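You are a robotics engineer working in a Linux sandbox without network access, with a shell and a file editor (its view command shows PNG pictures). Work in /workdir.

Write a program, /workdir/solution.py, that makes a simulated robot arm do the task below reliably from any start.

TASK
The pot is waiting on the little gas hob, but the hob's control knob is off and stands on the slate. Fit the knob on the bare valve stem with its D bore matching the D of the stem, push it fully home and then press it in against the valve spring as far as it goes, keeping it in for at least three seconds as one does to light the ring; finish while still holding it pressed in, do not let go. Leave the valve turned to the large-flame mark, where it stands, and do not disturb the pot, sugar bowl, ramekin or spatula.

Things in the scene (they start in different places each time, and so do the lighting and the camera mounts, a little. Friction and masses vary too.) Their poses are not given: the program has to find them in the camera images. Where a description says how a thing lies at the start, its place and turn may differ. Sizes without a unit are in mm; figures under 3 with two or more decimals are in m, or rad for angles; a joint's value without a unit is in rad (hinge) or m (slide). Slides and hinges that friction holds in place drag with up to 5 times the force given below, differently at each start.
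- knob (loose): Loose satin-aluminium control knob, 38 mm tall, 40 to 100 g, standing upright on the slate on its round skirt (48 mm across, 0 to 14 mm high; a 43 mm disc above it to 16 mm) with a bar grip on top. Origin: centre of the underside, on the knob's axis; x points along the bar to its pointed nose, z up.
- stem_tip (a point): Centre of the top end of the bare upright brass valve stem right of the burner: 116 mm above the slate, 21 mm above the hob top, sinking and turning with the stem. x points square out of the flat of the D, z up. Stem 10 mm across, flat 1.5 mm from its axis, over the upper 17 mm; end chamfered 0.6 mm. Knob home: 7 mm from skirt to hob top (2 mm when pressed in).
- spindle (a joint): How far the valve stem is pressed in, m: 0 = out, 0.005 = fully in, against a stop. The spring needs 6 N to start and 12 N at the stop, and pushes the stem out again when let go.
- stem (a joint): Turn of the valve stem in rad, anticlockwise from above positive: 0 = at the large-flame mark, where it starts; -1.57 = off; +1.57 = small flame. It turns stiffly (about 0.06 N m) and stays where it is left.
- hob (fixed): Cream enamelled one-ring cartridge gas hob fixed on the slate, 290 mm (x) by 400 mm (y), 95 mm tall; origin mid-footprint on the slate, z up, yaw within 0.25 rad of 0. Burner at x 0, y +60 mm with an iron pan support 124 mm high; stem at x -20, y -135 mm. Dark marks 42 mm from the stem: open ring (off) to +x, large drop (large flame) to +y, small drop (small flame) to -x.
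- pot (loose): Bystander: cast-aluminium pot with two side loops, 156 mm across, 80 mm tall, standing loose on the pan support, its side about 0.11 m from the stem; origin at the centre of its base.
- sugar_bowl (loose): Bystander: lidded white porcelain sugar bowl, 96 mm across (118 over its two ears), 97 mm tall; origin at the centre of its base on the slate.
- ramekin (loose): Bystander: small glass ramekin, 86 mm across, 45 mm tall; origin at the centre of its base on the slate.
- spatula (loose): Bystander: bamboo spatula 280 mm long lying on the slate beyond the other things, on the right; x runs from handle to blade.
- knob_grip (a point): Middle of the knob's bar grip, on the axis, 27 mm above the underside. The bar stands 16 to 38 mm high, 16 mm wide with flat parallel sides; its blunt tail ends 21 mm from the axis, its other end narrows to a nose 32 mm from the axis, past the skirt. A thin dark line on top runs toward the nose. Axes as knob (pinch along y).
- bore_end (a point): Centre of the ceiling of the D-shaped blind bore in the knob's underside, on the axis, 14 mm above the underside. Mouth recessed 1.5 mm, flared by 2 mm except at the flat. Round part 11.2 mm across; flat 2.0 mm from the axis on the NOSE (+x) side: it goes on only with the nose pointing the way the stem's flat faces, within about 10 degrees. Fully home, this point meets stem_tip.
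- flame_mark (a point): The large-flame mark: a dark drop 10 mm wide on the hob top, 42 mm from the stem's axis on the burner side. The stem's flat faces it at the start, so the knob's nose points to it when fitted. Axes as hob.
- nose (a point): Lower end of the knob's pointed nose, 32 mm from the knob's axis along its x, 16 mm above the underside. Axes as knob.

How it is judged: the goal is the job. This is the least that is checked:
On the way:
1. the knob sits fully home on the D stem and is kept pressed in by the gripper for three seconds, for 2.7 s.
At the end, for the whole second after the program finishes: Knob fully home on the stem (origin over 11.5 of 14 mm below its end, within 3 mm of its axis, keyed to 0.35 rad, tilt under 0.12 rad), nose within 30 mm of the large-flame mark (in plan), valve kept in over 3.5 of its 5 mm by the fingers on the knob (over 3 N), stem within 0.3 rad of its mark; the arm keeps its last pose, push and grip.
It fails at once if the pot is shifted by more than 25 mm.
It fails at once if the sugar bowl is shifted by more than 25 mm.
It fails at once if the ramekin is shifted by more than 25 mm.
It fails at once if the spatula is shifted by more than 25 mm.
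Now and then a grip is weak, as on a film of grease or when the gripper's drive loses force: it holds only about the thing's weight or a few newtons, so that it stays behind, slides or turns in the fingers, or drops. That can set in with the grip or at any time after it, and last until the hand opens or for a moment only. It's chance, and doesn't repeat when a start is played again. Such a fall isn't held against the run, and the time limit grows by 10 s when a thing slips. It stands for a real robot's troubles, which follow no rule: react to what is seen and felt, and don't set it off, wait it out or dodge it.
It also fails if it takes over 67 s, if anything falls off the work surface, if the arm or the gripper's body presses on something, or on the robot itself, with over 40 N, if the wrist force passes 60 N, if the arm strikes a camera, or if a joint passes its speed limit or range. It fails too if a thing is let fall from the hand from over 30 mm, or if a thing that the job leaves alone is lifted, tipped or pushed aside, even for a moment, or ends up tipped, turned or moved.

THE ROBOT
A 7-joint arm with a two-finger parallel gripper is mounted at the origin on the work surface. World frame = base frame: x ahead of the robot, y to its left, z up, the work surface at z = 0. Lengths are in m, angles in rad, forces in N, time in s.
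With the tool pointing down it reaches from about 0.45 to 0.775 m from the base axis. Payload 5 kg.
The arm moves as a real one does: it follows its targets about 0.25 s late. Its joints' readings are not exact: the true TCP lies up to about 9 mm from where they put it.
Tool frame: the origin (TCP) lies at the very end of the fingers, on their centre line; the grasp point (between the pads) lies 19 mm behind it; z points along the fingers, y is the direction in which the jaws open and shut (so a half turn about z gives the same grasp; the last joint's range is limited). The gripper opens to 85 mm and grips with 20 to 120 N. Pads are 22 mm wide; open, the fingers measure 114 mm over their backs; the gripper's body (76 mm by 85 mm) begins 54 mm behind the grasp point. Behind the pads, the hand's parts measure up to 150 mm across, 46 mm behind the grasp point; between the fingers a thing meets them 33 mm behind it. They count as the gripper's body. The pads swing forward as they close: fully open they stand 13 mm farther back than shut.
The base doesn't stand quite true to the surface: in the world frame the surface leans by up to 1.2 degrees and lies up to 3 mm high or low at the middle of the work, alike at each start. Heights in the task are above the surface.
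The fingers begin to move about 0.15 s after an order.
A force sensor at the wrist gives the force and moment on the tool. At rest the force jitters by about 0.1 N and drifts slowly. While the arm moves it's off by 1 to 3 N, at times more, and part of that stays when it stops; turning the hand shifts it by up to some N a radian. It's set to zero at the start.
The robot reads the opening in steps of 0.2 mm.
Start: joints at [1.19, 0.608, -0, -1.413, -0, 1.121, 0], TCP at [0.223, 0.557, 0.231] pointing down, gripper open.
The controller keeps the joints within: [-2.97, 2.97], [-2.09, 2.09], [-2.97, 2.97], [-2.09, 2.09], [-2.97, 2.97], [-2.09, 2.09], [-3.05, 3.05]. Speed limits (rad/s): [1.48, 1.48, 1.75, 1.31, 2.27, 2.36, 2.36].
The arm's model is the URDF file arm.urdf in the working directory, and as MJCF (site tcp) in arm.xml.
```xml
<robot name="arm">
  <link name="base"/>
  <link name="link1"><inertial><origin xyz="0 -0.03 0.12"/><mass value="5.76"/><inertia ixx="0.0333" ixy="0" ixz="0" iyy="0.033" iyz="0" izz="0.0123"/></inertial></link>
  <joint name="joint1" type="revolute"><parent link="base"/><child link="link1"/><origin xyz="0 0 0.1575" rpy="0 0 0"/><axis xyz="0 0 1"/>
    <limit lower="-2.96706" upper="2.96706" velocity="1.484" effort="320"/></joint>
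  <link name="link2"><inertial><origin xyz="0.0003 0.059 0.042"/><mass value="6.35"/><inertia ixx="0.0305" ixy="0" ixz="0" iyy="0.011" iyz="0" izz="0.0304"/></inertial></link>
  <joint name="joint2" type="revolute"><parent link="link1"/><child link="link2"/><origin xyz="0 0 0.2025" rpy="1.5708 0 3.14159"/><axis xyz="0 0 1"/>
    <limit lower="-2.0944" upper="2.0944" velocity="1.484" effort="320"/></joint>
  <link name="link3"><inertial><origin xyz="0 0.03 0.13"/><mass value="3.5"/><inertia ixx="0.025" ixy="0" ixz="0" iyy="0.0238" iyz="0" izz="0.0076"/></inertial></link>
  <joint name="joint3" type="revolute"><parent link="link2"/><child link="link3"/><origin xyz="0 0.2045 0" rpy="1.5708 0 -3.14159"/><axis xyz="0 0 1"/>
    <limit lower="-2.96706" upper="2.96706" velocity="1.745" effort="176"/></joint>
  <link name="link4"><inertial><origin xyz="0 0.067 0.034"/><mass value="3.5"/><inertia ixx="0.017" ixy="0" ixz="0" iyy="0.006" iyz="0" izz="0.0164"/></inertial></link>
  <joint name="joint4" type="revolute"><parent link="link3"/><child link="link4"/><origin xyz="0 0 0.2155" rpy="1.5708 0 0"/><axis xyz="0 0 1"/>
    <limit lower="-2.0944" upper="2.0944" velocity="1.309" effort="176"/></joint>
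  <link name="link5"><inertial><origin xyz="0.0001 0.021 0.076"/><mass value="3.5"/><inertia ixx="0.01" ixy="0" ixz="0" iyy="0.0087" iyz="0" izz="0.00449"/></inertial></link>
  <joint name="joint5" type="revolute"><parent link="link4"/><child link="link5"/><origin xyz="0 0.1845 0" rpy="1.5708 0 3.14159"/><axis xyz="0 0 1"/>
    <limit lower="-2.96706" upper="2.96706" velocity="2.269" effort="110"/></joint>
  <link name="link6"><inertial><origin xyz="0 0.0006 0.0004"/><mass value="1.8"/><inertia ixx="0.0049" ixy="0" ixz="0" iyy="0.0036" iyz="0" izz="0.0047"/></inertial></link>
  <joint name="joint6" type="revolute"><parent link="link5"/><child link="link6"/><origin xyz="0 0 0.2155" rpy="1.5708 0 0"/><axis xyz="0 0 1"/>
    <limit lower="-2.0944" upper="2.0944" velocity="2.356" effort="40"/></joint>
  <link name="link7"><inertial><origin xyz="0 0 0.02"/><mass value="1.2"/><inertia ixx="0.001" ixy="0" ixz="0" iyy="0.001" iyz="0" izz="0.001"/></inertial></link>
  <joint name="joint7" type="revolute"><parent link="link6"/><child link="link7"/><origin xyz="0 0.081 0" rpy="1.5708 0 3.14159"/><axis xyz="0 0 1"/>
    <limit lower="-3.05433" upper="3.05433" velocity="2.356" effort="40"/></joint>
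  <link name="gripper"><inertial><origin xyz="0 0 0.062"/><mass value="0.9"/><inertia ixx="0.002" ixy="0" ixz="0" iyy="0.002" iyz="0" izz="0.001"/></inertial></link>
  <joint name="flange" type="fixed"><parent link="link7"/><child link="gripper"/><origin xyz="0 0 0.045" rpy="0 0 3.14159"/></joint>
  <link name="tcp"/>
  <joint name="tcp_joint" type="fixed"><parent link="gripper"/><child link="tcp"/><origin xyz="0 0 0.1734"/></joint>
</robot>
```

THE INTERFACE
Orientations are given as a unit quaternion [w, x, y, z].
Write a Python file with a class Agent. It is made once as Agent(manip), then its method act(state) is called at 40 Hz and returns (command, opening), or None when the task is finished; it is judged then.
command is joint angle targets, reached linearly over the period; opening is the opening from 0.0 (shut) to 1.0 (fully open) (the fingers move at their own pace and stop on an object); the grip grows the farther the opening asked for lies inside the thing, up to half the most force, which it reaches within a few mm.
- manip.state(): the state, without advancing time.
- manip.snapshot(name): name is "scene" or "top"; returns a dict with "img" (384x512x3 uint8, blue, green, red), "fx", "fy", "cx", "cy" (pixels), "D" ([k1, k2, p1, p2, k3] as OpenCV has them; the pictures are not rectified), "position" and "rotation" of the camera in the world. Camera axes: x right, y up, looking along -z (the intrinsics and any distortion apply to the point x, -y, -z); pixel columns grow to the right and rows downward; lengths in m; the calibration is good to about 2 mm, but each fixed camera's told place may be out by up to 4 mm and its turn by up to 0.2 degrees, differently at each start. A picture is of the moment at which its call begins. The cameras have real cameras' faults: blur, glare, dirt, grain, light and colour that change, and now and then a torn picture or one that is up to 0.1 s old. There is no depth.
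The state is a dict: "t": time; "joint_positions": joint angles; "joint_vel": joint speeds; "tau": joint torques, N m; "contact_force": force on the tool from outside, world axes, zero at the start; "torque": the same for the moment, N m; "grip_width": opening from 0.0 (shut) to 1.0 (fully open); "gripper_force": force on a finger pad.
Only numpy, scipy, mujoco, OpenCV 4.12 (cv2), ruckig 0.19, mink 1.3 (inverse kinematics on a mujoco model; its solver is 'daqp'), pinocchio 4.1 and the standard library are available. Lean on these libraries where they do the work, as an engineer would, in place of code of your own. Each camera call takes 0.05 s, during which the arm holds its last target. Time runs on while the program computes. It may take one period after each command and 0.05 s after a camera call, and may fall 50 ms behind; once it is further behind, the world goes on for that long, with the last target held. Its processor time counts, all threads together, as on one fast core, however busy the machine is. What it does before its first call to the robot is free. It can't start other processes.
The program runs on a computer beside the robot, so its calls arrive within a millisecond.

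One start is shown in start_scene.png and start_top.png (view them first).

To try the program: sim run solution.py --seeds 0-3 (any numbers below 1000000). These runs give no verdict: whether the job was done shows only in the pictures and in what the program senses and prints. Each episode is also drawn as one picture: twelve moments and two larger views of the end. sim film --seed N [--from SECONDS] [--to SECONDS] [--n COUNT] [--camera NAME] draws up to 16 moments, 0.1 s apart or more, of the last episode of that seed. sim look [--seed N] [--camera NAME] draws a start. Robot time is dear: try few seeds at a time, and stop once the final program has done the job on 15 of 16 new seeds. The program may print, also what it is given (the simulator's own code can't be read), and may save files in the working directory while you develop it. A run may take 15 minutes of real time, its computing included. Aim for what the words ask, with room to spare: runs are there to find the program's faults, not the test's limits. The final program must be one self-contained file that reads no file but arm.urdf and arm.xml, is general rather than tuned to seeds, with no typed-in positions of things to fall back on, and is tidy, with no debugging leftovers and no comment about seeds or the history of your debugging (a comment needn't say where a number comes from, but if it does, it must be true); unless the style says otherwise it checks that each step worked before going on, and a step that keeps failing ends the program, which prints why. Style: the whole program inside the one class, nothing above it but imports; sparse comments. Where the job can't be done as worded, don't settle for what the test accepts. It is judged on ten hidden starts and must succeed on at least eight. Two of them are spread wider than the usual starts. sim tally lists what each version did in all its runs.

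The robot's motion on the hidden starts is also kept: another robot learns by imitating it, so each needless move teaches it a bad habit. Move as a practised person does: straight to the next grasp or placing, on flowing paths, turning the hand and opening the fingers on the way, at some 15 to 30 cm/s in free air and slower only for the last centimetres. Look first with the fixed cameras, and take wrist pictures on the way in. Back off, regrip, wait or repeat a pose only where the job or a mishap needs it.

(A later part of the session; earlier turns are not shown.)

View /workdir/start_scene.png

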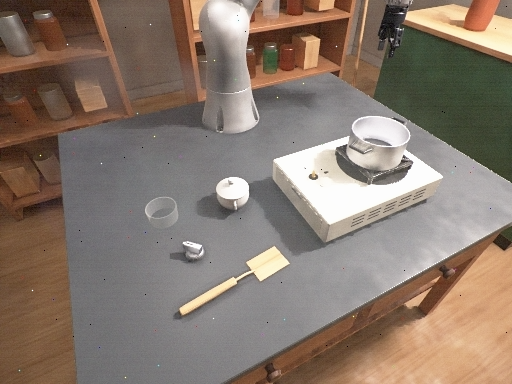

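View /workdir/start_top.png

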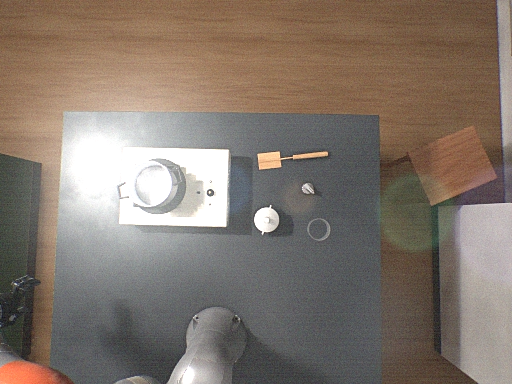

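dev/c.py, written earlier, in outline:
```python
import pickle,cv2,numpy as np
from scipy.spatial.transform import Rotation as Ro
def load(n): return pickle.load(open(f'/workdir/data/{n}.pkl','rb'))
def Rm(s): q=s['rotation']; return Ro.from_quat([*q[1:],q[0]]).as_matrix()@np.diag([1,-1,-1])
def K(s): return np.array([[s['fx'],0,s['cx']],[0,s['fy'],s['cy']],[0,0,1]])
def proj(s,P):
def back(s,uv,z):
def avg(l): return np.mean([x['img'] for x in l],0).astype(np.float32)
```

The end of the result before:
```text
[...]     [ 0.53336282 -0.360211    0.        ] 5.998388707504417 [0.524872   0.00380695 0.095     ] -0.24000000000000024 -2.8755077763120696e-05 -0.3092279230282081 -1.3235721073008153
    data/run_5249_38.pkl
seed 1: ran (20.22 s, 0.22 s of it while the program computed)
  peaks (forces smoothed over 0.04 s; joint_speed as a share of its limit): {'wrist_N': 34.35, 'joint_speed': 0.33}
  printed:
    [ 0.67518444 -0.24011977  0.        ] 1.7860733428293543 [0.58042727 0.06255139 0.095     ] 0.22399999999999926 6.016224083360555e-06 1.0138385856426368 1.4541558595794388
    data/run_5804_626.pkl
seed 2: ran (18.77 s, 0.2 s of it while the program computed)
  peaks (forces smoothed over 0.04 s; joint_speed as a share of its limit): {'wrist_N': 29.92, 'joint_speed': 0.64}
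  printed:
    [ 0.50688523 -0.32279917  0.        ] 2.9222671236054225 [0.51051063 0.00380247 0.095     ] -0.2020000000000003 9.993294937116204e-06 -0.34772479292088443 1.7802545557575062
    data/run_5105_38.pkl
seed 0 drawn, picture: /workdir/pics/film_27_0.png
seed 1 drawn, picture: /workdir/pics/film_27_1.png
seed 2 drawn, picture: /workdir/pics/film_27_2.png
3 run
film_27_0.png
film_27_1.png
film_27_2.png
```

View /workdir/pics/film_27_0.png

```bash
cd /workdir; cat > dev/l.py <<'E'
import sys,pickle,numpy as np
np.set_printoptions(precision=2,suppress=True,linewidth=220)
L,P=pickle.load(open(sys.argv[1],'rb')); st=int(sys.argv[2]); t0=float(sys.argv[3]) if len(sys.argv)>3 else 0; t1=float(sys.argv[4]) if len(sys.argv)>4 else 99
for r in L[::st]:
    if t0<=r[0]<=t1: print('%5.2f %d'%(r[0],r[1]),'cmd %6.1f %6.1f %6.1f'%tuple(r[2:5]*1e3),'err %6.1f %6.1f %6.1f'%tuple((r[5:8]-r[2:5])*1e3),'F %5.1f %5.1f %5.1f'%tuple(r[8:11]),'M %5.2f %5.2f %5.2f'%tuple(r[11:14]),'w %.1f g %.1f'%tuple(r[14:16]))
E
python dev/l.py data/run_5249_38.pkl 6; python dev/l.py data/run_5804_626.pkl 6 12;python dev/l.py data/run_5105_38.pkl 6 12
cat > dev/v.py <<'E'
import sys; sys.path.insert(0,'dev')
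from c import *
rows=[]
for f in sys.argv[1:]:
    L,P=pickle.load(open(f,'rb')); r=[]
    for k in('open','grip','hover','touch','press'):
        s=P[k]['scene']; r.append(crop(avg(s),proj(s[0],P[k]['tcp']-[0,0,.01])[0],32,6))
    rows.append(np.hstack(r))
cv2.imwrite('dev/v.png',np.vstack(rows))
E
python dev/v.py data/run_5249_38.pkl data/run_5804_626.pkl data/run_5105_38.pkl
```

View /workdir/dev/v.png

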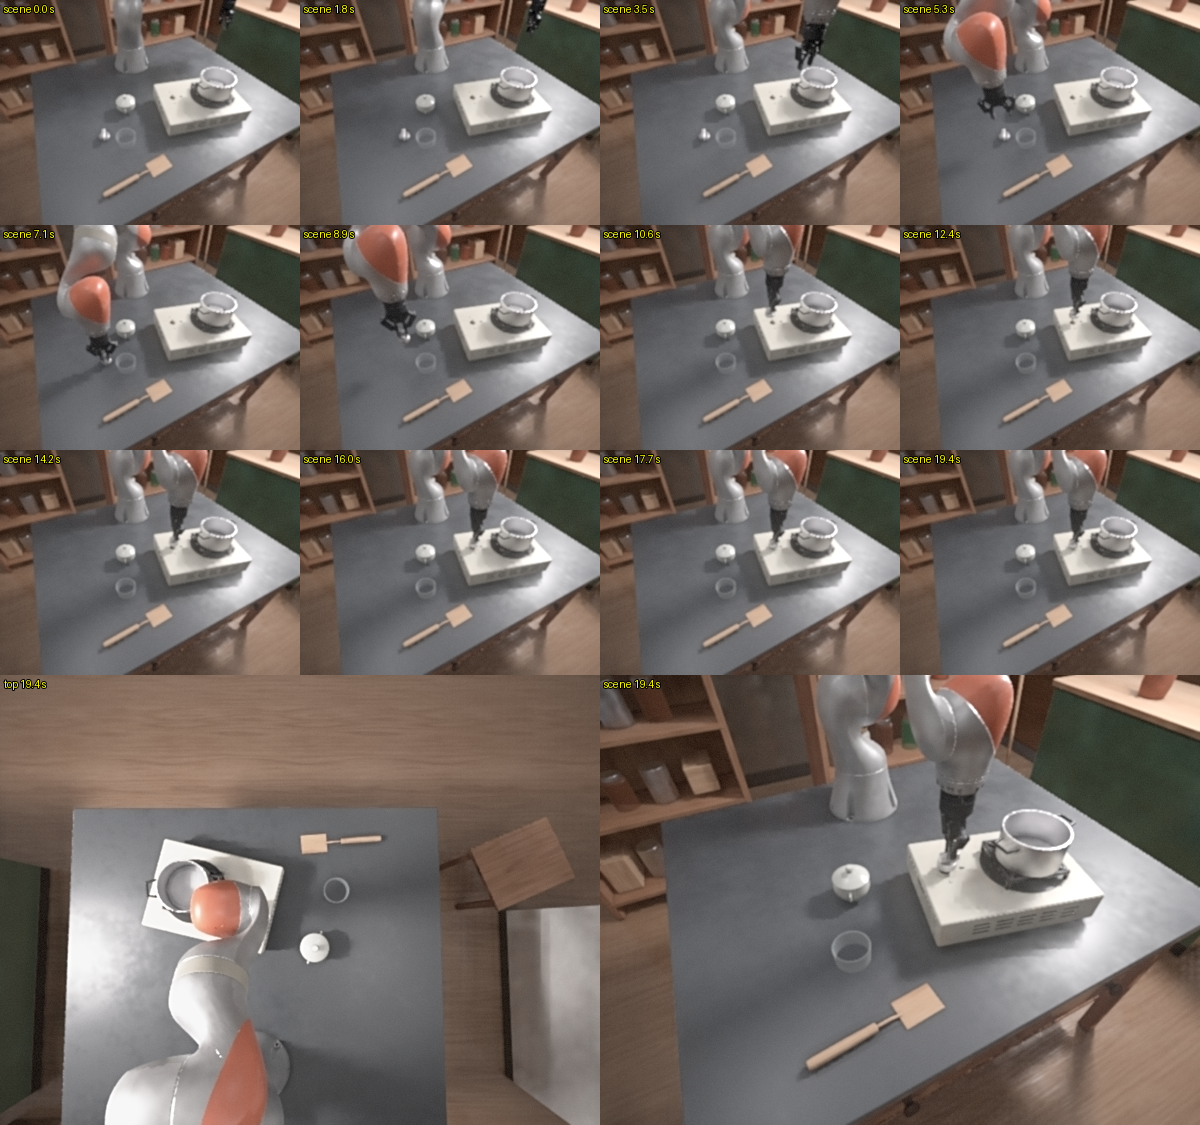

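```text
 0.00 1 cmd  223.0  557.0  231.3 err   -0.0    0.0   -0.0 F   0.0   0.0   0.0 M -0.00 -0.00 -0.01 w 85.0 g 0.0
 0.77 1 cmd  225.3  555.7  231.9 err   -2.3    1.3   -0.5 F  -0.2  -0.1   0.0 M  0.02  0.00 -0.01 w 85.0 g 0.0
 0.92 1 cmd  235.9  549.6  234.3 err  -11.8    6.8   -2.8 F  -0.4   0.3  -0.3 M  0.01  0.03  0.00 w 65.9 g 0.0
 1.07 1 cmd  255.9  537.6  238.9 err  -25.9   15.4   -6.0 F  -1.0   1.2  -0.2 M  0.02  0.04  0.01 w 49.4 g 0.0
 1.22 1 cmd  284.8  519.3  245.4 err  -41.1   25.7   -9.3 F  -0.3   0.9  -0.9 M  0.02  0.03 -0.00 w 49.2 g 0.0
 1.37 1 cmd  318.5  496.3  252.6 err  -52.3   35.1  -11.5 F  -1.1   2.2  -0.7 M  0.03  0.04  0.00 w 49.2 g 0.0
 1.52 1 cmd  351.8  471.6  259.4 err  -56.0   40.9  -11.8 F   0.0   1.3  -0.3 M  0.03  0.03  0.00 w 49.2 g 0.0
 1.67 1 cmd  384.0  445.3  265.6 err  -55.8   44.6  -11.2 F   0.5  -0.1   0.0 M  0.02  0.01  0.00 w 49.2 g 0.0
 1.82 1 cmd  414.9  417.4  271.1 err  -54.2   47.8  -10.2 F  -0.1   0.5  -0.8 M  0.03 -0.02 -0.01 w 49.2 g 0.0
 1.97 1 cmd  444.3  387.7  275.7 err  -51.9   50.8   -8.9 F   1.1  -0.5  -0.2 M  0.02 -0.01  0.02 w 49.2 g 0.0
 2.12 1 cmd  471.9  356.3  279.4 err  -49.0   53.9   -7.4 F  -0.3   0.0   0.9 M  0.01 -0.01 -0.00 w 49.2 g 0.0
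 2.27 1 cmd  497.3  323.0  282.1 err  -45.6   57.0   -5.7 F   0.3   0.6   0.8 M  0.01 -0.02 -0.01 w 49.2 g 0.0
 2.42 1 cmd  520.6  288.1  283.9 err  -41.9   59.9   -4.1 F   0.9   0.3  -0.1 M -0.00 -0.01  0.00 w 49.2 g 0.0
 2.57 1 cmd  541.9  251.9  285.1 err  -38.3   62.4   -2.8 F   0.9  -0.4   0.5 M  0.00 -0.03 -0.00 w 49.2 g 0.0
 2.72 1 cmd  560.9  214.5  285.7 err  -34.5   64.6   -1.7 F   1.3   1.4  -1.1 M  0.00 -0.02  0.01 w 49.2 g 0.0
 2.87 1 cmd  577.4  175.9  285.6 err  -30.3   66.7   -0.5 F   1.1  -0.9   0.3 M -0.00 -0.05 -0.01 w 49.2 g 0.0
 3.02 1 cmd  591.1  136.2  284.7 err  -25.6   68.7    0.7 F   0.5  -2.3   1.3 M -0.00 -0.05 -0.01 w 49.2 g 0.0
 3.17 1 cmd  601.6   95.6  283.1 err  -20.5   70.3    2.0 F   0.7  -0.5  -0.8 M -0.01 -0.05 -0.02 w 49.2 g 0.0
 3.32 1 cmd  608.9   54.3  280.7 err  -14.9   71.7    3.4 F   2.3  -2.3  -0.1 M -0.00 -0.04 -0.00 w 49.2 g 0.0
 3.47 1 cmd  612.9   12.6  277.4 err   -9.3   72.5    4.8 F   1.2  -0.7  -0.0 M -0.01 -0.04 -0.00 w 49.2 g 0.0
 3.62 1 cmd  614.1  -29.1  273.2 err   -4.0   72.9    6.4 F   1.1  -1.3  -1.1 M -0.04 -0.06 -0.02 w 49.2 g 0.0
 3.77 1 cmd  612.3  -70.8  268.0 err    1.1   72.8    8.0 F   1.8  -1.7   0.4 M -0.04 -0.05 -0.02 w 49.2 g 0.0
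 3.92 1 cmd  607.7 -112.1  262.0 err    6.2   72.3    9.6 F   1.9  -1.1  -1.1 M -0.04 -0.04 -0.02 w 49.2 g 0.0
 4.07 1 cmd  600.4 -152.8  255.0 err   11.1   71.6   11.2 F   1.7  -1.9   1.4 M -0.04 -0.05 -0.02 w 49.2 g 0.0
 4.22 1 cmd  590.3 -192.8  247.3 err   15.9   70.4   12.6 F   2.1  -2.5   0.9 M -0.04 -0.07 -0.02 w 49.2 g 0.0
 4.37 1 cmd  577.8 -232.0  238.8 err   20.3   69.0   14.0 F   0.8  -1.3  -0.6 M -0.06 -0.04 -0.01 w 49.2 g 0.0
 4.52 1 cmd  564.4 -270.4  228.4 err   23.0   67.6   16.5 F   1.6  -1.6  -0.5 M -0.05 -0.05 -0.01 w 49.2 g 0.0
 4.67 1 cmd  551.5 -307.7  214.1 err   23.6   65.8   21.5 F   1.5  -2.8  -0.5 M -0.06 -0.04 -0.02 w 49.2 g 0.0
 4.82 1 cmd  539.8 -341.6  192.6 err   22.5   61.7   31.3 F   1.5  -2.1  -0.1 M -0.07 -0.05 -0.02 w 49.2 g 0.0
 4.97 1 cmd  533.4 -360.2  156.8 err   16.6   44.3   50.0 F   1.6  -2.4   1.6 M -0.09 -0.03 -0.02 w 49.2 g 0.0
 5.12 1 cmd  533.4 -360.2  114.8 err    7.0   16.8   65.1 F  -0.2  -3.4   0.6 M -0.14 -0.02 -0.03 w 49.2 g 0.0
 5.27 1 cmd  533.4 -360.2   76.2 err    2.8    4.8   67.4 F   1.8  -3.7   0.4 M -0.08 -0.03 -0.03 w 49.2 g 0.0
 5.42 1 cmd  533.4 -360.2   47.7 err    1.4    1.0   57.2 F   0.9  -1.5  -1.5 M -0.07 -0.04 -0.01 w 49.2 g 0.0
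 5.57 1 cmd  533.4 -360.2   30.5 err    0.7    0.1   40.6 F   0.8  -2.5  -0.2 M -0.06 -0.04 -0.03 w 49.2 g 0.0
 5.72 1 cmd  533.4 -360.2   24.3 err    0.3   -0.0   22.1 F   1.7  -2.5  -0.6 M -0.06 -0.06 -0.01 w 49.2 g 0.0
 5.87 2 cmd  533.4 -360.2   24.0 err    0.1    0.0    8.3 F   1.6  -2.2  -0.6 M -0.04 -0.05 -0.02 w 49.2 g 0.0
 6.02 2 cmd  533.4 -360.2   24.0 err   -0.0    0.0    2.6 F   1.2  -1.4  -0.2 M -0.06 -0.03 -0.02 w 49.2 g 0.0
 6.17 2 cmd  533.4 -360.2   24.0 err   -0.0   -0.0    0.7 F   1.0  -1.6   0.0 M -0.06 -0.04 -0.03 w 49.2 g 0.0
 6.32 2 cmd  533.4 -360.2   24.0 err   -0.0   -0.0    0.2 F   1.4  -1.8  -0.2 M -0.06 -0.04 -0.02 w 49.2 g 0.0
 6.62 3 cmd  533.4 -360.2   24.0 err    0.0   -0.0    0.0 F   1.4  -1.4  -0.0 M -0.04 -0.05 -0.03 w 49.2 g 0.0
 6.77 3 cmd  533.4 -360.2   24.0 err    0.0   -0.0    0.0 F   1.3  -2.9   0.3 M -0.31 -0.05 -0.01 w 32.4 g 0.5
 6.92 3 cmd  533.4 -360.2   24.0 err    0.1   -0.1    0.2 F  -0.1  -1.1   5.1 M  0.08  0.22 -0.02 w 14.2 g 60.4
 7.07 3 cmd  533.4 -360.2   24.0 err    0.1   -0.0    0.2 F   0.6  -1.3   4.9 M  0.07  0.14 -0.02 w 14.2 g 60.4
 7.22 3 cmd  533.4 -360.2   24.0 err    0.0   -0.0    0.1 F   0.4  -1.3   4.9 M  0.08  0.14 -0.03 w 14.2 g 60.4
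 7.37 3 cmd  533.4 -360.2   24.0 err    0.1   -0.1    0.2 F   0.5  -1.0   4.8 M  0.07  0.14 -0.02 w 14.2 g 60.4
 7.67 4 cmd  533.4 -360.2   24.1 err    0.1   -0.0    0.1 F   0.6  -1.1   4.6 M  0.08  0.13 -0.02 w 14.2 g 60.4
 7.82 4 cmd  533.4 -360.2   28.0 err    0.0   -0.0   -3.8 F   0.8  -1.1   2.9 M  0.05  0.09 -0.03 w 14.2 g 60.2
 7.97 4 cmd  533.4 -360.2   42.4 err   -0.1    0.0  -16.5 F   1.2  -1.8  -1.3 M -0.05 -0.03 -0.02 w 14.2 g 59.7
 8.12 4 cmd  533.4 -360.2   67.5 err   -0.1    0.1  -33.3 F   1.0  -1.5  -1.5 M -0.08 -0.05 -0.02 w 14.2 g 59.7
 8.27 4 cmd  533.4 -360.2   97.3 err   -0.0   -0.0  -45.5 F   1.5  -1.6  -1.7 M -0.06 -0.04 -0.02 w 14.2 g 59.7
 8.42 4 cmd  533.4 -360.3  127.3 err    0.2   -0.1  -50.3 F   1.0  -1.9  -0.7 M -0.06 -0.04 -0.04 w 14.2 g 59.7
 8.57 4 cmd  533.4 -358.4  157.1 err    0.4   -2.2  -51.5 F   1.9  -2.1  -1.7 M -0.06 -0.05 -0.02 w 14.2 g 59.7
 8.72 4 cmd  532.9 -339.0  179.2 err    0.9  -20.6  -44.2 F   1.6  -3.1   0.5 M -0.12 -0.05 -0.02 w 14.2 g 59.7
 8.87 4 cmd  532.3 -311.0  189.6 err    1.4  -38.7  -28.4 F   0.7  -2.7  -0.9 M -0.12 -0.05 -0.02 w 14.2 g 59.7
 9.02 4 cmd  531.6 -281.4  194.1 err    1.7  -47.5  -15.2 F   1.1  -2.2   0.6 M -0.07 -0.04 -0.02 w 14.2 g 59.7
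 9.17 4 cmd  530.9 -251.4  195.8 err    1.9  -50.7   -7.1 F   1.6  -1.8  -0.5 M -0.05 -0.04 -0.00 w 14.2 g 59.7
 9.32 4 cmd  530.2 -221.4  196.7 err    2.0  -51.7   -3.2 F   1.3  -1.1  -0.9 M -0.03 -0.03 -0.01 w 14.2 g 59.7
 9.47 4 cmd  529.5 -191.5  196.7 err    2.0  -52.0   -1.1 F   1.3  -1.6  -0.3 M -0.04 -0.04 -0.02 w 14.2 g 59.7
 9.62 4 cmd  528.8 -161.5  196.0 err    2.0  -52.1    0.4 F   2.4  -0.6   0.1 M -0.01 -0.04  0.00 w 14.2 g 59.7
 9.77 4 cmd  528.1 -131.5  194.6 err    2.0  -52.1    1.7 F   0.3   0.2  -0.4 M -0.02 -0.01 -0.01 w 14.2 g 59.7
 9.92 4 cmd  527.3 -101.6  192.4 err    2.0  -52.0    3.0 F   0.2   0.5  -1.5 M  0.01 -0.02 -0.00 w 14.2 g 59.7
10.07 4 cmd  526.6  -71.8  189.4 err    2.0  -51.9    4.4 F   0.4   0.6  -1.4 M  0.01 -0.01  0.00 w 14.2 g 59.7
10.22 4 cmd  526.0  -42.1  185.0 err    2.0  -51.7    6.4 F  -1.0   0.4  -0.6 M -0.00  0.00 -0.01 w 14.2 g 59.7
10.37 4 cmd  525.3  -15.2  178.1 err    1.9  -48.9    9.7 F  -0.1  -0.8  -1.1 M  0.02  0.02  0.00 w 14.2 g 59.7
10.52 4 cmd  524.9    0.7  169.2 err    1.6  -36.4   13.4 F  -0.2   0.2  -0.4 M  0.06  0.02  0.01 w 14.2 g 59.7
10.67 4 cmd  524.9    3.8  162.7 err    0.9  -17.4   12.4 F   0.4   0.6   0.4 M  0.08  0.02  0.01 w 14.2 g 59.7
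10.82 5 cmd  524.9    3.8  162.2 err    0.3   -5.9    5.6 F  -0.6   0.1  -1.0 M  0.04  0.02  0.00 w 14.2 g 59.7
10.97 5 cmd  524.9    3.8  162.2 err    0.1   -1.8    1.8 F  -0.3   0.5  -1.0 M  0.03  0.03 -0.01 w 14.2 g 59.7
11.12 5 cmd  524.9    3.8  162.2 err   -0.0   -0.5    0.5 F  -0.7  -0.2  -1.0 M  0.02  0.01  0.00 w 14.2 g 59.7
11.27 5 cmd  524.9    3.8  162.2 err   -0.0   -0.1    0.1 F  -0.5   0.0  -0.8 M  0.01  0.03 -0.00 w 14.2 g 59.7
11.42 5 cmd  524.9    3.8  162.2 err   -0.0   -0.0    0.0 F  -0.6  -0.4  -0.9 M  0.01  0.02 -0.01 w 14.2 g 59.7
11.57 5 cmd  524.9    3.8  162.2 err   -0.0   -0.0   -0.0 F  -0.5   0.1  -0.7 M  0.00  0.02 -0.00 w 14.2 g 59.7
12.02 5 cmd  524.9    3.8  162.2 err   -0.0   -0.0   -0.0 F  -0.4   0.1  -1.0 M  0.00  0.02  0.01 w 14.2 g 59.7
12.17 6 cmd  524.9    3.8  161.6 err   -0.0   -0.0    0.6 F  -0.6  -0.0  -0.8 M  0.01  0.02  0.02 w 14.2 g 59.7
12.32 6 cmd  524.9    3.8  160.4 err   -0.0    0.0    1.5 F  -0.4   0.1  -0.9 M  0.01  0.02  0.01 w 14.2 g 59.7
12.47 6 cmd  524.9    3.8  159.2 err   -0.0   -0.0    1.9 F  -0.6   0.4  -0.6 M  0.02  0.02  0.01 w 14.2 g 59.7
12.62 6 cmd  524.9    3.8  158.0 err   -0.0    0.0    2.0 F  -0.2   0.2  -0.4 M  0.02  0.03  0.00 w 14.2 g 59.7
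12.77 6 cmd  524.9    3.8  156.8 err   -0.0    0.0    2.1 F  -0.3   0.1  -0.5 M  0.04  0.03 -0.01 w 14.2 g 59.7
12.92 6 cmd  524.9    3.8  155.6 err   -0.0    0.0    2.1 F  -0.3  -0.0  -0.7 M  0.01  0.01 -0.01 w 14.2 g 59.7
13.07 6 cmd  524.9    3.8  154.4 err   -0.0   -0.0    2.1 F   0.1   0.3  -0.5 M  0.01  0.01  0.01 w 14.2 g 59.7
13.22 6 cmd  524.9    3.8  153.2 err   -0.0   -0.0    2.1 F  -0.3   0.0  -0.4 M  0.01  0.03  0.00 w 14.2 g 59.7
13.37 6 cmd  524.9    3.8  152.0 err   -0.0   -0.0    2.1 F  -0.5   0.1  -0.5 M  0.00  0.02 -0.02 w 14.2 g 59.7
13.52 6 cmd  524.9    3.8  150.8 err   -0.0    0.0    2.1 F  -0.6   0.5  -0.3 M  0.02  0.03 -0.01 w 14.2 g 59.7
13.67 6 cmd  524.9    3.8  149.6 err   -0.0   -0.0    2.1 F  -0.2   0.1  -0.7 M  0.01  0.03  0.01 w 14.2 g 59.7
13.82 6 cmd  524.9    3.8  148.4 err   -0.0    0.0    2.1 F  -0.2  -0.1  -0.7 M  0.01  0.03  0.00 w 14.2 g 59.7
13.97 6 cmd  524.9    3.8  147.2 err   -0.0   -0.0    2.1 F  -0.8   0.1  -0.3 M  0.02  0.04 -0.00 w 14.2 g 59.7
14.12 6 cmd  524.9    3.8  146.0 err   -0.0    0.0    2.1 F  -0.2  -0.1  -0.3 M  0.02  0.02 -0.00 w 14.2 g 59.7
14.27 6 cmd  524.9    3.8  144.8 err   -0.0    0.0    2.1 F  -0.8  -0.1  -0.4 M  0.02  0.01 -0.00 w 14.2 g 59.7
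14.42 6 cmd  524.9    3.8  143.6 err   -0.0   -0.0    2.1 F  -0.3   0.4  -0.3 M  0.03  0.02  0.02 w 14.2 g 59.7
14.57 6 cmd  524.9    3.8  142.4 err    0.0    0.0    2.1 F  -0.3  -0.1  -0.3 M  0.02  0.03 -0.00 w 14.2 g 59.7
14.72 6 cmd  524.9    3.8  141.2 err   -0.0    0.0    2.1 F  -0.3  -0.1  -0.5 M  0.00  0.02 -0.00 w 14.2 g 59.7
14.87 6 cmd  524.9    3.8  140.0 err   -0.0    0.0    2.1 F  -0.5   0.2  -0.9 M  0.02  0.02  0.00 w 14.2 g 59.7
15.02 7 cmd  524.9    3.8  139.8 err    0.1    0.0    1.2 F  -1.7   0.5   5.3 M  0.06  0.24 -0.01 w 14.2 g 60.4
15.17 7 cmd  524.9    3.8  139.8 err    0.1    0.1    0.5 F  -1.5   0.6   6.4 M  0.03  0.21 -0.01 w 14.2 g 60.6
15.32 7 cmd  524.9    3.8  139.8 err    0.1    0.0    0.3 F  -1.3   0.4   6.7 M  0.04  0.24  0.01 w 14.2 g 60.6
15.47 7 cmd  524.9    3.8  139.8 err    0.1    0.0    0.2 F  -1.4   0.4   6.6 M  0.04  0.23 -0.01 w 14.2 g 60.6
15.62 7 cmd  524.9    3.8  139.8 err    0.1    0.0    0.2 F  -1.4   0.4   6.9 M  0.04  0.24 -0.01 w 14.2 g 60.6
15.92 8 cmd  524.9    3.8  139.5 err    0.1    0.0    0.5 F  -1.6   0.4   6.7 M  0.04  0.25 -0.00 w 14.2 g 60.6
16.07 8 cmd  524.9    3.8  138.9 err    0.1    0.0    0.9 F  -1.3   0.3   6.7 M  0.05  0.26 -0.01 w 14.2 g 60.6
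16.22 8 cmd  524.9    3.8  138.3 err    0.1    0.0    1.1 F  -1.6   0.6   7.5 M  0.05  0.28 -0.00 w 14.2 g 60.7
16.37 8 cmd  524.9    3.8  137.7 err    0.1    0.1    1.2 F  -1.8   0.6   8.1 M  0.06  0.32 -0.01 w 14.2 g 60.7
16.52 8 cmd  524.9    3.8  137.1 err    0.1    0.0    1.3 F  -2.0   1.1   8.9 M  0.08  0.36 -0.02 w 14.2 g 60.8
16.67 8 cmd  524.9    3.8  136.5 err    0.1    0.0    1.3 F  -2.1   1.1   9.3 M  0.11  0.40 -0.01 w 14.2 g 60.9
16.82 8 cmd  524.9    3.8  135.9 err    0.1    0.1    1.3 F  -1.3   0.8   9.7 M -0.00  0.27 -0.01 w 14.2 g 61.0
16.97 8 cmd  524.9    3.8  135.3 err    0.2    0.0    1.3 F  -1.9   0.5  10.3 M  0.02  0.30 -0.02 w 14.2 g 61.1
17.12 8 cmd  524.9    3.8  134.7 err    0.2    0.1    1.4 F  -2.3   1.4  15.1 M  0.11  0.47 -0.03 w 14.2 g 61.6
17.27 9 cmd  524.9    3.8  134.6 err    0.4    0.1    1.1 F  -2.1   0.4  20.6 M -0.19  0.39 -0.02 w 14.2 g 62.4
17.42 9 cmd  524.9    3.8  134.6 err    0.5    0.0    0.8 F  -2.7   0.4  23.6 M -0.22  0.49 -0.03 w 14.2 g 62.8
17.57 9 cmd  524.9    3.8  134.6 err    0.5    0.0    0.8 F  -2.9   0.6  24.7 M -0.23  0.56 -0.02 w 14.2 g 62.9
17.72 9 cmd  524.9    3.8  134.6 err    0.5    0.0    0.7 F  -3.3   0.9  25.3 M -0.21  0.57 -0.03 w 14.2 g 63.0
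17.87 9 cmd  524.9    3.8  134.6 err    0.5    0.0    0.7 F  -3.0   0.3  25.7 M -0.22  0.57 -0.02 w 14.2 g 63.0
12.02 6 cmd  580.4   62.6  158.6 err   -0.0   -0.0    2.0 F  -1.3   1.1  -0.7 M  0.01  0.01 -0.03 w 14.0 g 59.4
12.17 6 cmd  580.4   62.6  157.4 err   -0.0   -0.0    2.0 F  -1.7   1.3  -0.8 M  0.01  0.00 -0.02 w 14.0 g 59.4
12.32 6 cmd  580.4   62.6  156.2 err   -0.0    0.0    2.1 F  -1.7   1.3  -0.6 M  0.02  0.02 -0.01 w 14.0 g 59.4
12.47 6 cmd  580.4   62.6  155.0 err   -0.0    0.0    2.0 F  -1.7   1.4  -0.2 M  0.02  0.02 -0.03 w 14.0 g 59.4
12.62 6 cmd  580.4   62.6  153.8 err   -0.0    0.0    2.1 F  -1.6   1.5  -0.2 M  0.02  0.01 -0.02 w 14.0 g 59.4
12.77 6 cmd  580.4   62.6  152.6 err   -0.0   -0.0    2.1 F  -2.1   1.3  -0.2 M  0.01  0.01 -0.03 w 14.0 g 59.4
12.92 6 cmd  580.4   62.6  151.4 err   -0.0   -0.0    2.1 F  -1.8   1.5  -0.2 M  0.01  0.02 -0.02 w 14.0 g 59.4
13.07 6 cmd  580.4   62.6  150.2 err   -0.0    0.0    2.1 F  -1.6   1.3  -0.5 M  0.02  0.02 -0.01 w 14.0 g 59.4
13.22 6 cmd  580.4   62.6  149.0 err   -0.0    0.0    2.1 F  -1.4   1.1  -0.1 M  0.01  0.04 -0.04 w 14.0 g 59.4
13.37 6 cmd  580.4   62.6  147.8 err   -0.0    0.0    2.1 F  -1.4   1.5  -0.3 M  0.02  0.01 -0.02 w 14.0 g 59.4
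13.52 6 cmd  580.4   62.6  146.6 err   -0.0    0.0    2.1 F  -1.7   1.8  -0.3 M  0.01  0.03 -0.02 w 14.0 g 59.4
13.67 6 cmd  580.4   62.6  145.4 err   -0.0    0.0    2.1 F  -1.3   1.5  -0.5 M  0.01  0.02 -0.02 w 14.0 g 59.4
13.82 6 cmd  580.4   62.6  144.2 err   -0.0    0.0    2.0 F  -1.4   1.4  -1.0 M  0.02  0.03 -0.03 w 14.0 g 59.4
13.97 6 cmd  580.4   62.6  143.0 err   -0.0   -0.0    2.1 F  -2.0   1.6  -1.0 M  0.04  0.02 -0.04 w 14.0 g 59.4
14.12 6 cmd  580.4   62.6  141.8 err   -0.0    0.0    2.1 F  -1.6   1.4  -0.9 M  0.02  0.01 -0.03 w 14.0 g 59.4
14.27 6 cmd  580.4   62.6  140.6 err   -0.0    0.0    2.1 F  -1.6   1.4  -0.6 M  0.03  0.02 -0.03 w 14.0 g 59.4
14.42 6 cmd  580.4   62.6  139.4 err   -0.0   -0.0    2.1 F  -2.1   1.4  -1.0 M  0.02  0.01 -0.02 w 14.0 g 59.4
14.57 6 cmd  580.4   62.6  138.2 err   -0.1   -0.0    2.1 F  -3.6   1.1   0.6 M -0.07  0.38 -0.05 w 14.0 g 59.6
14.72 6 cmd  580.4   62.6  137.0 err   -0.3   -0.0    2.0 F  -4.6   0.7   0.0 M -0.16  0.69 -0.05 w 14.0 g 59.5
14.87 6 cmd  580.4   62.6  135.8 err   -0.4   -0.1    2.0 F  -5.4   0.7   0.0 M -0.17  0.85 -0.08 w 14.0 g 59.5
15.02 6 cmd  580.4   62.6  134.6 err   -0.4   -0.1    2.0 F  -5.6   0.1   0.2 M -0.18  0.94 -0.08 w 14.0 g 59.5
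15.17 6 cmd  580.4   62.6  133.4 err   -0.4   -0.1    2.0 F  -6.1   0.4   0.2 M -0.20  1.02 -0.07 w 14.0 g 59.5
15.32 6 cmd  580.4   62.6  132.2 err   -0.4   -0.1    2.0 F  -6.0   0.7  -0.2 M -0.22  1.07 -0.07 w 14.0 g 59.5
15.47 6 cmd  580.4   62.6  131.0 err   -0.4   -0.1    2.0 F  -6.2   0.2   0.3 M -0.22  1.12 -0.09 w 14.0 g 59.5
15.62 6 cmd  580.4   62.6  129.8 err   -0.5   -0.1    1.9 F  -6.5   0.2   0.2 M -0.24  1.17 -0.10 w 14.0 g 59.5
15.77 6 cmd  580.4   62.6  128.6 err   -0.5   -0.1    1.9 F  -6.6   0.6   0.1 M -0.26  1.19 -0.09 w 14.0 g 59.6
15.92 7 cmd  580.4   62.6  128.6 err   -0.5   -0.1    0.9 F  -8.2   1.1   5.5 M -0.21  1.51 -0.12 w 14.0 g 60.3
16.07 7 cmd  580.4   62.6  128.6 err   -0.5   -0.1    0.3 F  -8.9   0.9   6.2 M -0.18  1.57 -0.11 w 14.0 g 60.3
16.22 7 cmd  580.4   62.6  128.6 err   -0.5   -0.0    0.1 F  -8.7   0.5   6.7 M -0.20  1.59 -0.11 w 14.0 g 60.4
16.37 7 cmd  580.4   62.6  128.6 err   -0.5   -0.0    0.0 F  -8.9   0.7   6.7 M -0.18  1.62 -0.12 w 14.0 g 60.4
16.52 7 cmd  580.4   62.6  128.6 err   -0.5   -0.0    0.0 F  -9.0   0.8   6.6 M -0.19  1.61 -0.11 w 14.0 g 60.4
16.82 8 cmd  580.4   62.6  128.2 err   -0.5   -0.1    0.4 F  -9.2   0.8   7.1 M -0.20  1.61 -0.12 w 14.0 g 60.4
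16.97 8 cmd  580.4   62.6  127.6 err   -0.5   -0.0    0.9 F  -8.9   0.7   7.1 M -0.20  1.65 -0.12 w 14.0 g 60.4
17.12 8 cmd  580.4   62.6  127.0 err   -0.5   -0.1    1.0 F  -9.0   0.9   7.4 M -0.18  1.68 -0.10 w 14.0 g 60.5
17.27 8 cmd  580.4   62.6  126.4 err   -0.5   -0.0    1.1 F  -9.0   0.9   8.0 M -0.18  1.70 -0.13 w 14.0 g 60.6
17.42 8 cmd  580.4   62.6  125.8 err   -0.5    0.0    1.1 F  -9.4   1.3   8.7 M -0.17  1.76 -0.12 w 14.0 g 60.6
17.57 8 cmd  580.4   62.6  125.2 err   -0.5   -0.0    1.1 F  -9.5   1.2   9.6 M -0.15  1.80 -0.12 w 14.0 g 60.7
17.72 8 cmd  580.4   62.6  124.6 err   -0.5    0.0    1.1 F  -9.6   1.5  10.0 M -0.15  1.84 -0.13 w 14.0 g 60.8
17.87 8 cmd  580.4   62.6  124.0 err   -0.5    0.0    1.2 F  -9.6   1.6  10.9 M -0.14  1.90 -0.13 w 14.0 g 60.9
18.02 9 cmd  580.4   62.6  123.7 err   -0.4    0.1    1.1 F -12.5   2.5  21.1 M -0.05  2.47 -0.17 w 14.0 g 62.2
18.17 9 cmd  580.4   62.6  123.7 err   -0.4    0.2    0.9 F -14.4   2.8  28.2 M -0.02  2.89 -0.16 w 14.0 g 63.2
18.32 9 cmd  580.4   62.6  123.7 err   -0.3    0.2    0.8 F -15.2   3.0  30.6 M -0.02  3.07 -0.19 w 14.0 g 63.5
18.47 9 cmd  580.4   62.6  123.7 err   -0.4    0.2    0.7 F -15.3   2.9  31.7 M -0.04  3.11 -0.18 w 14.0 g 63.6
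18.62 9 cmd  580.4   62.6  123.7 err   -0.4    0.2    0.7 F -15.1   3.3  31.5 M -0.03  3.13 -0.19 w 14.0 g 63.6
18.77 9 cmd  580.4   62.6  123.7 err   -0.3    0.2    0.7 F -15.2   3.4  31.8 M -0.03  3.13 -0.19 w 14.0 g 63.6
12.00 6 cmd  510.5    3.8  159.8 err   -0.0    0.0    1.7 F  -0.4  -0.0  -0.6 M -0.03  0.01  0.02 w 14.2 g 59.5
12.15 6 cmd  510.5    3.8  158.6 err   -0.0   -0.0    2.0 F  -0.5   0.3  -0.7 M -0.01  0.01  0.00 w 14.2 g 59.5
12.30 6 cmd  510.5    3.8  157.4 err   -0.0   -0.0    2.0 F  -0.6   0.2  -0.7 M  0.00  0.01  0.01 w 14.2 g 59.5
12.45 6 cmd  510.5    3.8  156.2 err   -0.0    0.0    2.1 F  -0.6   0.0  -0.9 M  0.02  0.02 -0.01 w 14.2 g 59.5
12.60 6 cmd  510.5    3.8  155.0 err   -0.0    0.0    2.1 F  -0.9  -0.2  -1.1 M  0.01  0.00  0.01 w 14.2 g 59.5
12.75 6 cmd  510.5    3.8  153.8 err   -0.0    0.0    2.1 F  -0.5   0.2  -0.8 M -0.01  0.02  0.01 w 14.2 g 59.5
12.90 6 cmd  510.5    3.8  152.6 err   -0.0   -0.0    2.1 F  -0.9   0.3  -0.8 M -0.02  0.00 -0.02 w 14.2 g 59.5
13.05 6 cmd  510.5    3.8  151.4 err   -0.0    0.0    2.1 F  -0.6   0.4  -0.8 M -0.02  0.01  0.00 w 14.2 g 59.5
13.20 6 cmd  510.5    3.8  150.2 err   -0.0    0.0    2.1 F  -0.8   0.2  -0.9 M -0.00  0.01  0.01 w 14.2 g 59.5
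13.35 6 cmd  510.5    3.8  149.0 err   -0.0    0.0    2.1 F  -0.9   0.0  -1.1 M  0.00  0.01  0.01 w 14.2 g 59.5
13.50 6 cmd  510.5    3.8  147.8 err   -0.0    0.0    2.1 F  -0.8   0.0  -0.7 M -0.00  0.02  0.00 w 14.2 g 59.5
13.65 6 cmd  510.5    3.8  146.6 err   -0.0   -0.0    2.1 F  -0.7   0.2  -0.6 M -0.00 -0.01  0.00 w 14.2 g 59.5
13.80 6 cmd  510.5    3.8  145.4 err   -0.0   -0.0    2.1 F  -0.7   0.1  -1.0 M -0.01 -0.01 -0.00 w 14.2 g 59.5
13.95 6 cmd  510.5    3.8  144.2 err   -0.0    0.0    2.1 F  -0.7   0.2  -1.0 M  0.00  0.01  0.01 w 14.2 g 59.5
14.10 6 cmd  510.5    3.8  143.0 err   -0.0    0.0    2.1 F  -0.4   0.1  -0.8 M -0.00  0.01  0.00 w 14.2 g 59.5
14.25 6 cmd  510.5    3.8  141.8 err   -0.0    0.0    2.1 F  -0.5   0.3  -0.8 M -0.01  0.01 -0.00 w 14.2 g 59.4
14.40 7 cmd  510.5    3.8  141.6 err    0.0    0.0    1.2 F  -1.5   0.8   5.2 M  0.09  0.26 -0.01 w 14.2 g 60.2
14.55 7 cmd  510.5    3.8  141.6 err    0.0    0.0    0.5 F  -1.9   1.1   5.8 M  0.11  0.31 -0.01 w 14.2 g 60.3
14.70 7 cmd  510.5    3.8  141.6 err    0.0    0.1    0.3 F  -1.8   1.2   6.5 M  0.11  0.32  0.00 w 14.2 g 60.3
14.85 7 cmd  510.5    3.8  141.6 err    0.0    0.0    0.2 F  -2.0   1.1   6.4 M  0.11  0.32 -0.02 w 14.2 g 60.3
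15.00 7 cmd  510.5    3.8  141.6 err    0.1    0.1    0.2 F  -1.7   1.4   6.5 M  0.11  0.32 -0.02 w 14.2 g 60.3
15.30 8 cmd  510.5    3.8  141.3 err    0.1    0.0    0.5 F  -1.8   1.3   6.5 M  0.10  0.33 -0.02 w 14.2 g 60.3
15.45 8 cmd  510.5    3.8  140.7 err    0.1    0.1    0.9 F  -1.8   1.1   7.0 M  0.11  0.32 -0.01 w 14.2 g 60.3
15.60 8 cmd  510.5    3.8  140.1 err    0.1    0.0    1.1 F  -2.1   0.9   7.2 M  0.04  0.29 -0.02 w 14.2 g 60.4
15.75 8 cmd  510.5    3.8  139.5 err    0.1    0.0    1.2 F  -2.2   1.2   7.8 M  0.07  0.30 -0.02 w 14.2 g 60.5
15.90 8 cmd  510.5    3.8  138.9 err    0.1    0.1    1.2 F  -2.0   1.5   8.3 M  0.09  0.35 -0.02 w 14.2 g 60.6
16.05 8 cmd  510.5    3.8  138.3 err    0.1    0.0    1.3 F  -2.4   1.3   9.3 M  0.09  0.38 -0.02 w 14.2 g 60.6
16.20 8 cmd  510.5    3.8  137.7 err    0.1    0.1    1.3 F  -2.5   1.5  10.0 M  0.11  0.42 -0.04 w 14.2 g 60.7
16.35 8 cmd  510.5    3.8  137.1 err    0.1    0.1    1.3 F  -2.1   1.4  10.7 M  0.13  0.47 -0.03 w 14.2 g 60.8
16.50 8 cmd  510.5    3.8  136.5 err    0.2    0.1    1.4 F  -2.9   2.0  16.8 M  0.24  0.67 -0.03 w 14.2 g 61.6
16.65 9 cmd  510.5    3.8  136.5 err    0.3    0.2    1.0 F  -4.5   3.0  24.8 M  0.36  0.99 -0.06 w 14.2 g 62.6
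16.80 9 cmd  510.5    3.8  136.5 err    0.3    0.2    0.8 F  -5.1   3.2  28.2 M  0.37  1.14 -0.06 w 14.2 g 63.1
16.95 9 cmd  510.5    3.8  136.5 err    0.4    0.2    0.7 F  -5.2   3.3  28.9 M  0.37  1.17 -0.07 w 14.2 g 63.2
17.10 9 cmd  510.5    3.8  136.5 err    0.4    0.2    0.7 F  -5.3   3.4  29.3 M  0.39  1.20 -0.08 w 14.2 g 63.2
17.25 9 cmd  510.5    3.8  136.5 err    0.4    0.2    0.7 F  -5.2   3.4  29.3 M  0.38  1.20 -0.07 w 14.2 g 63.3
```

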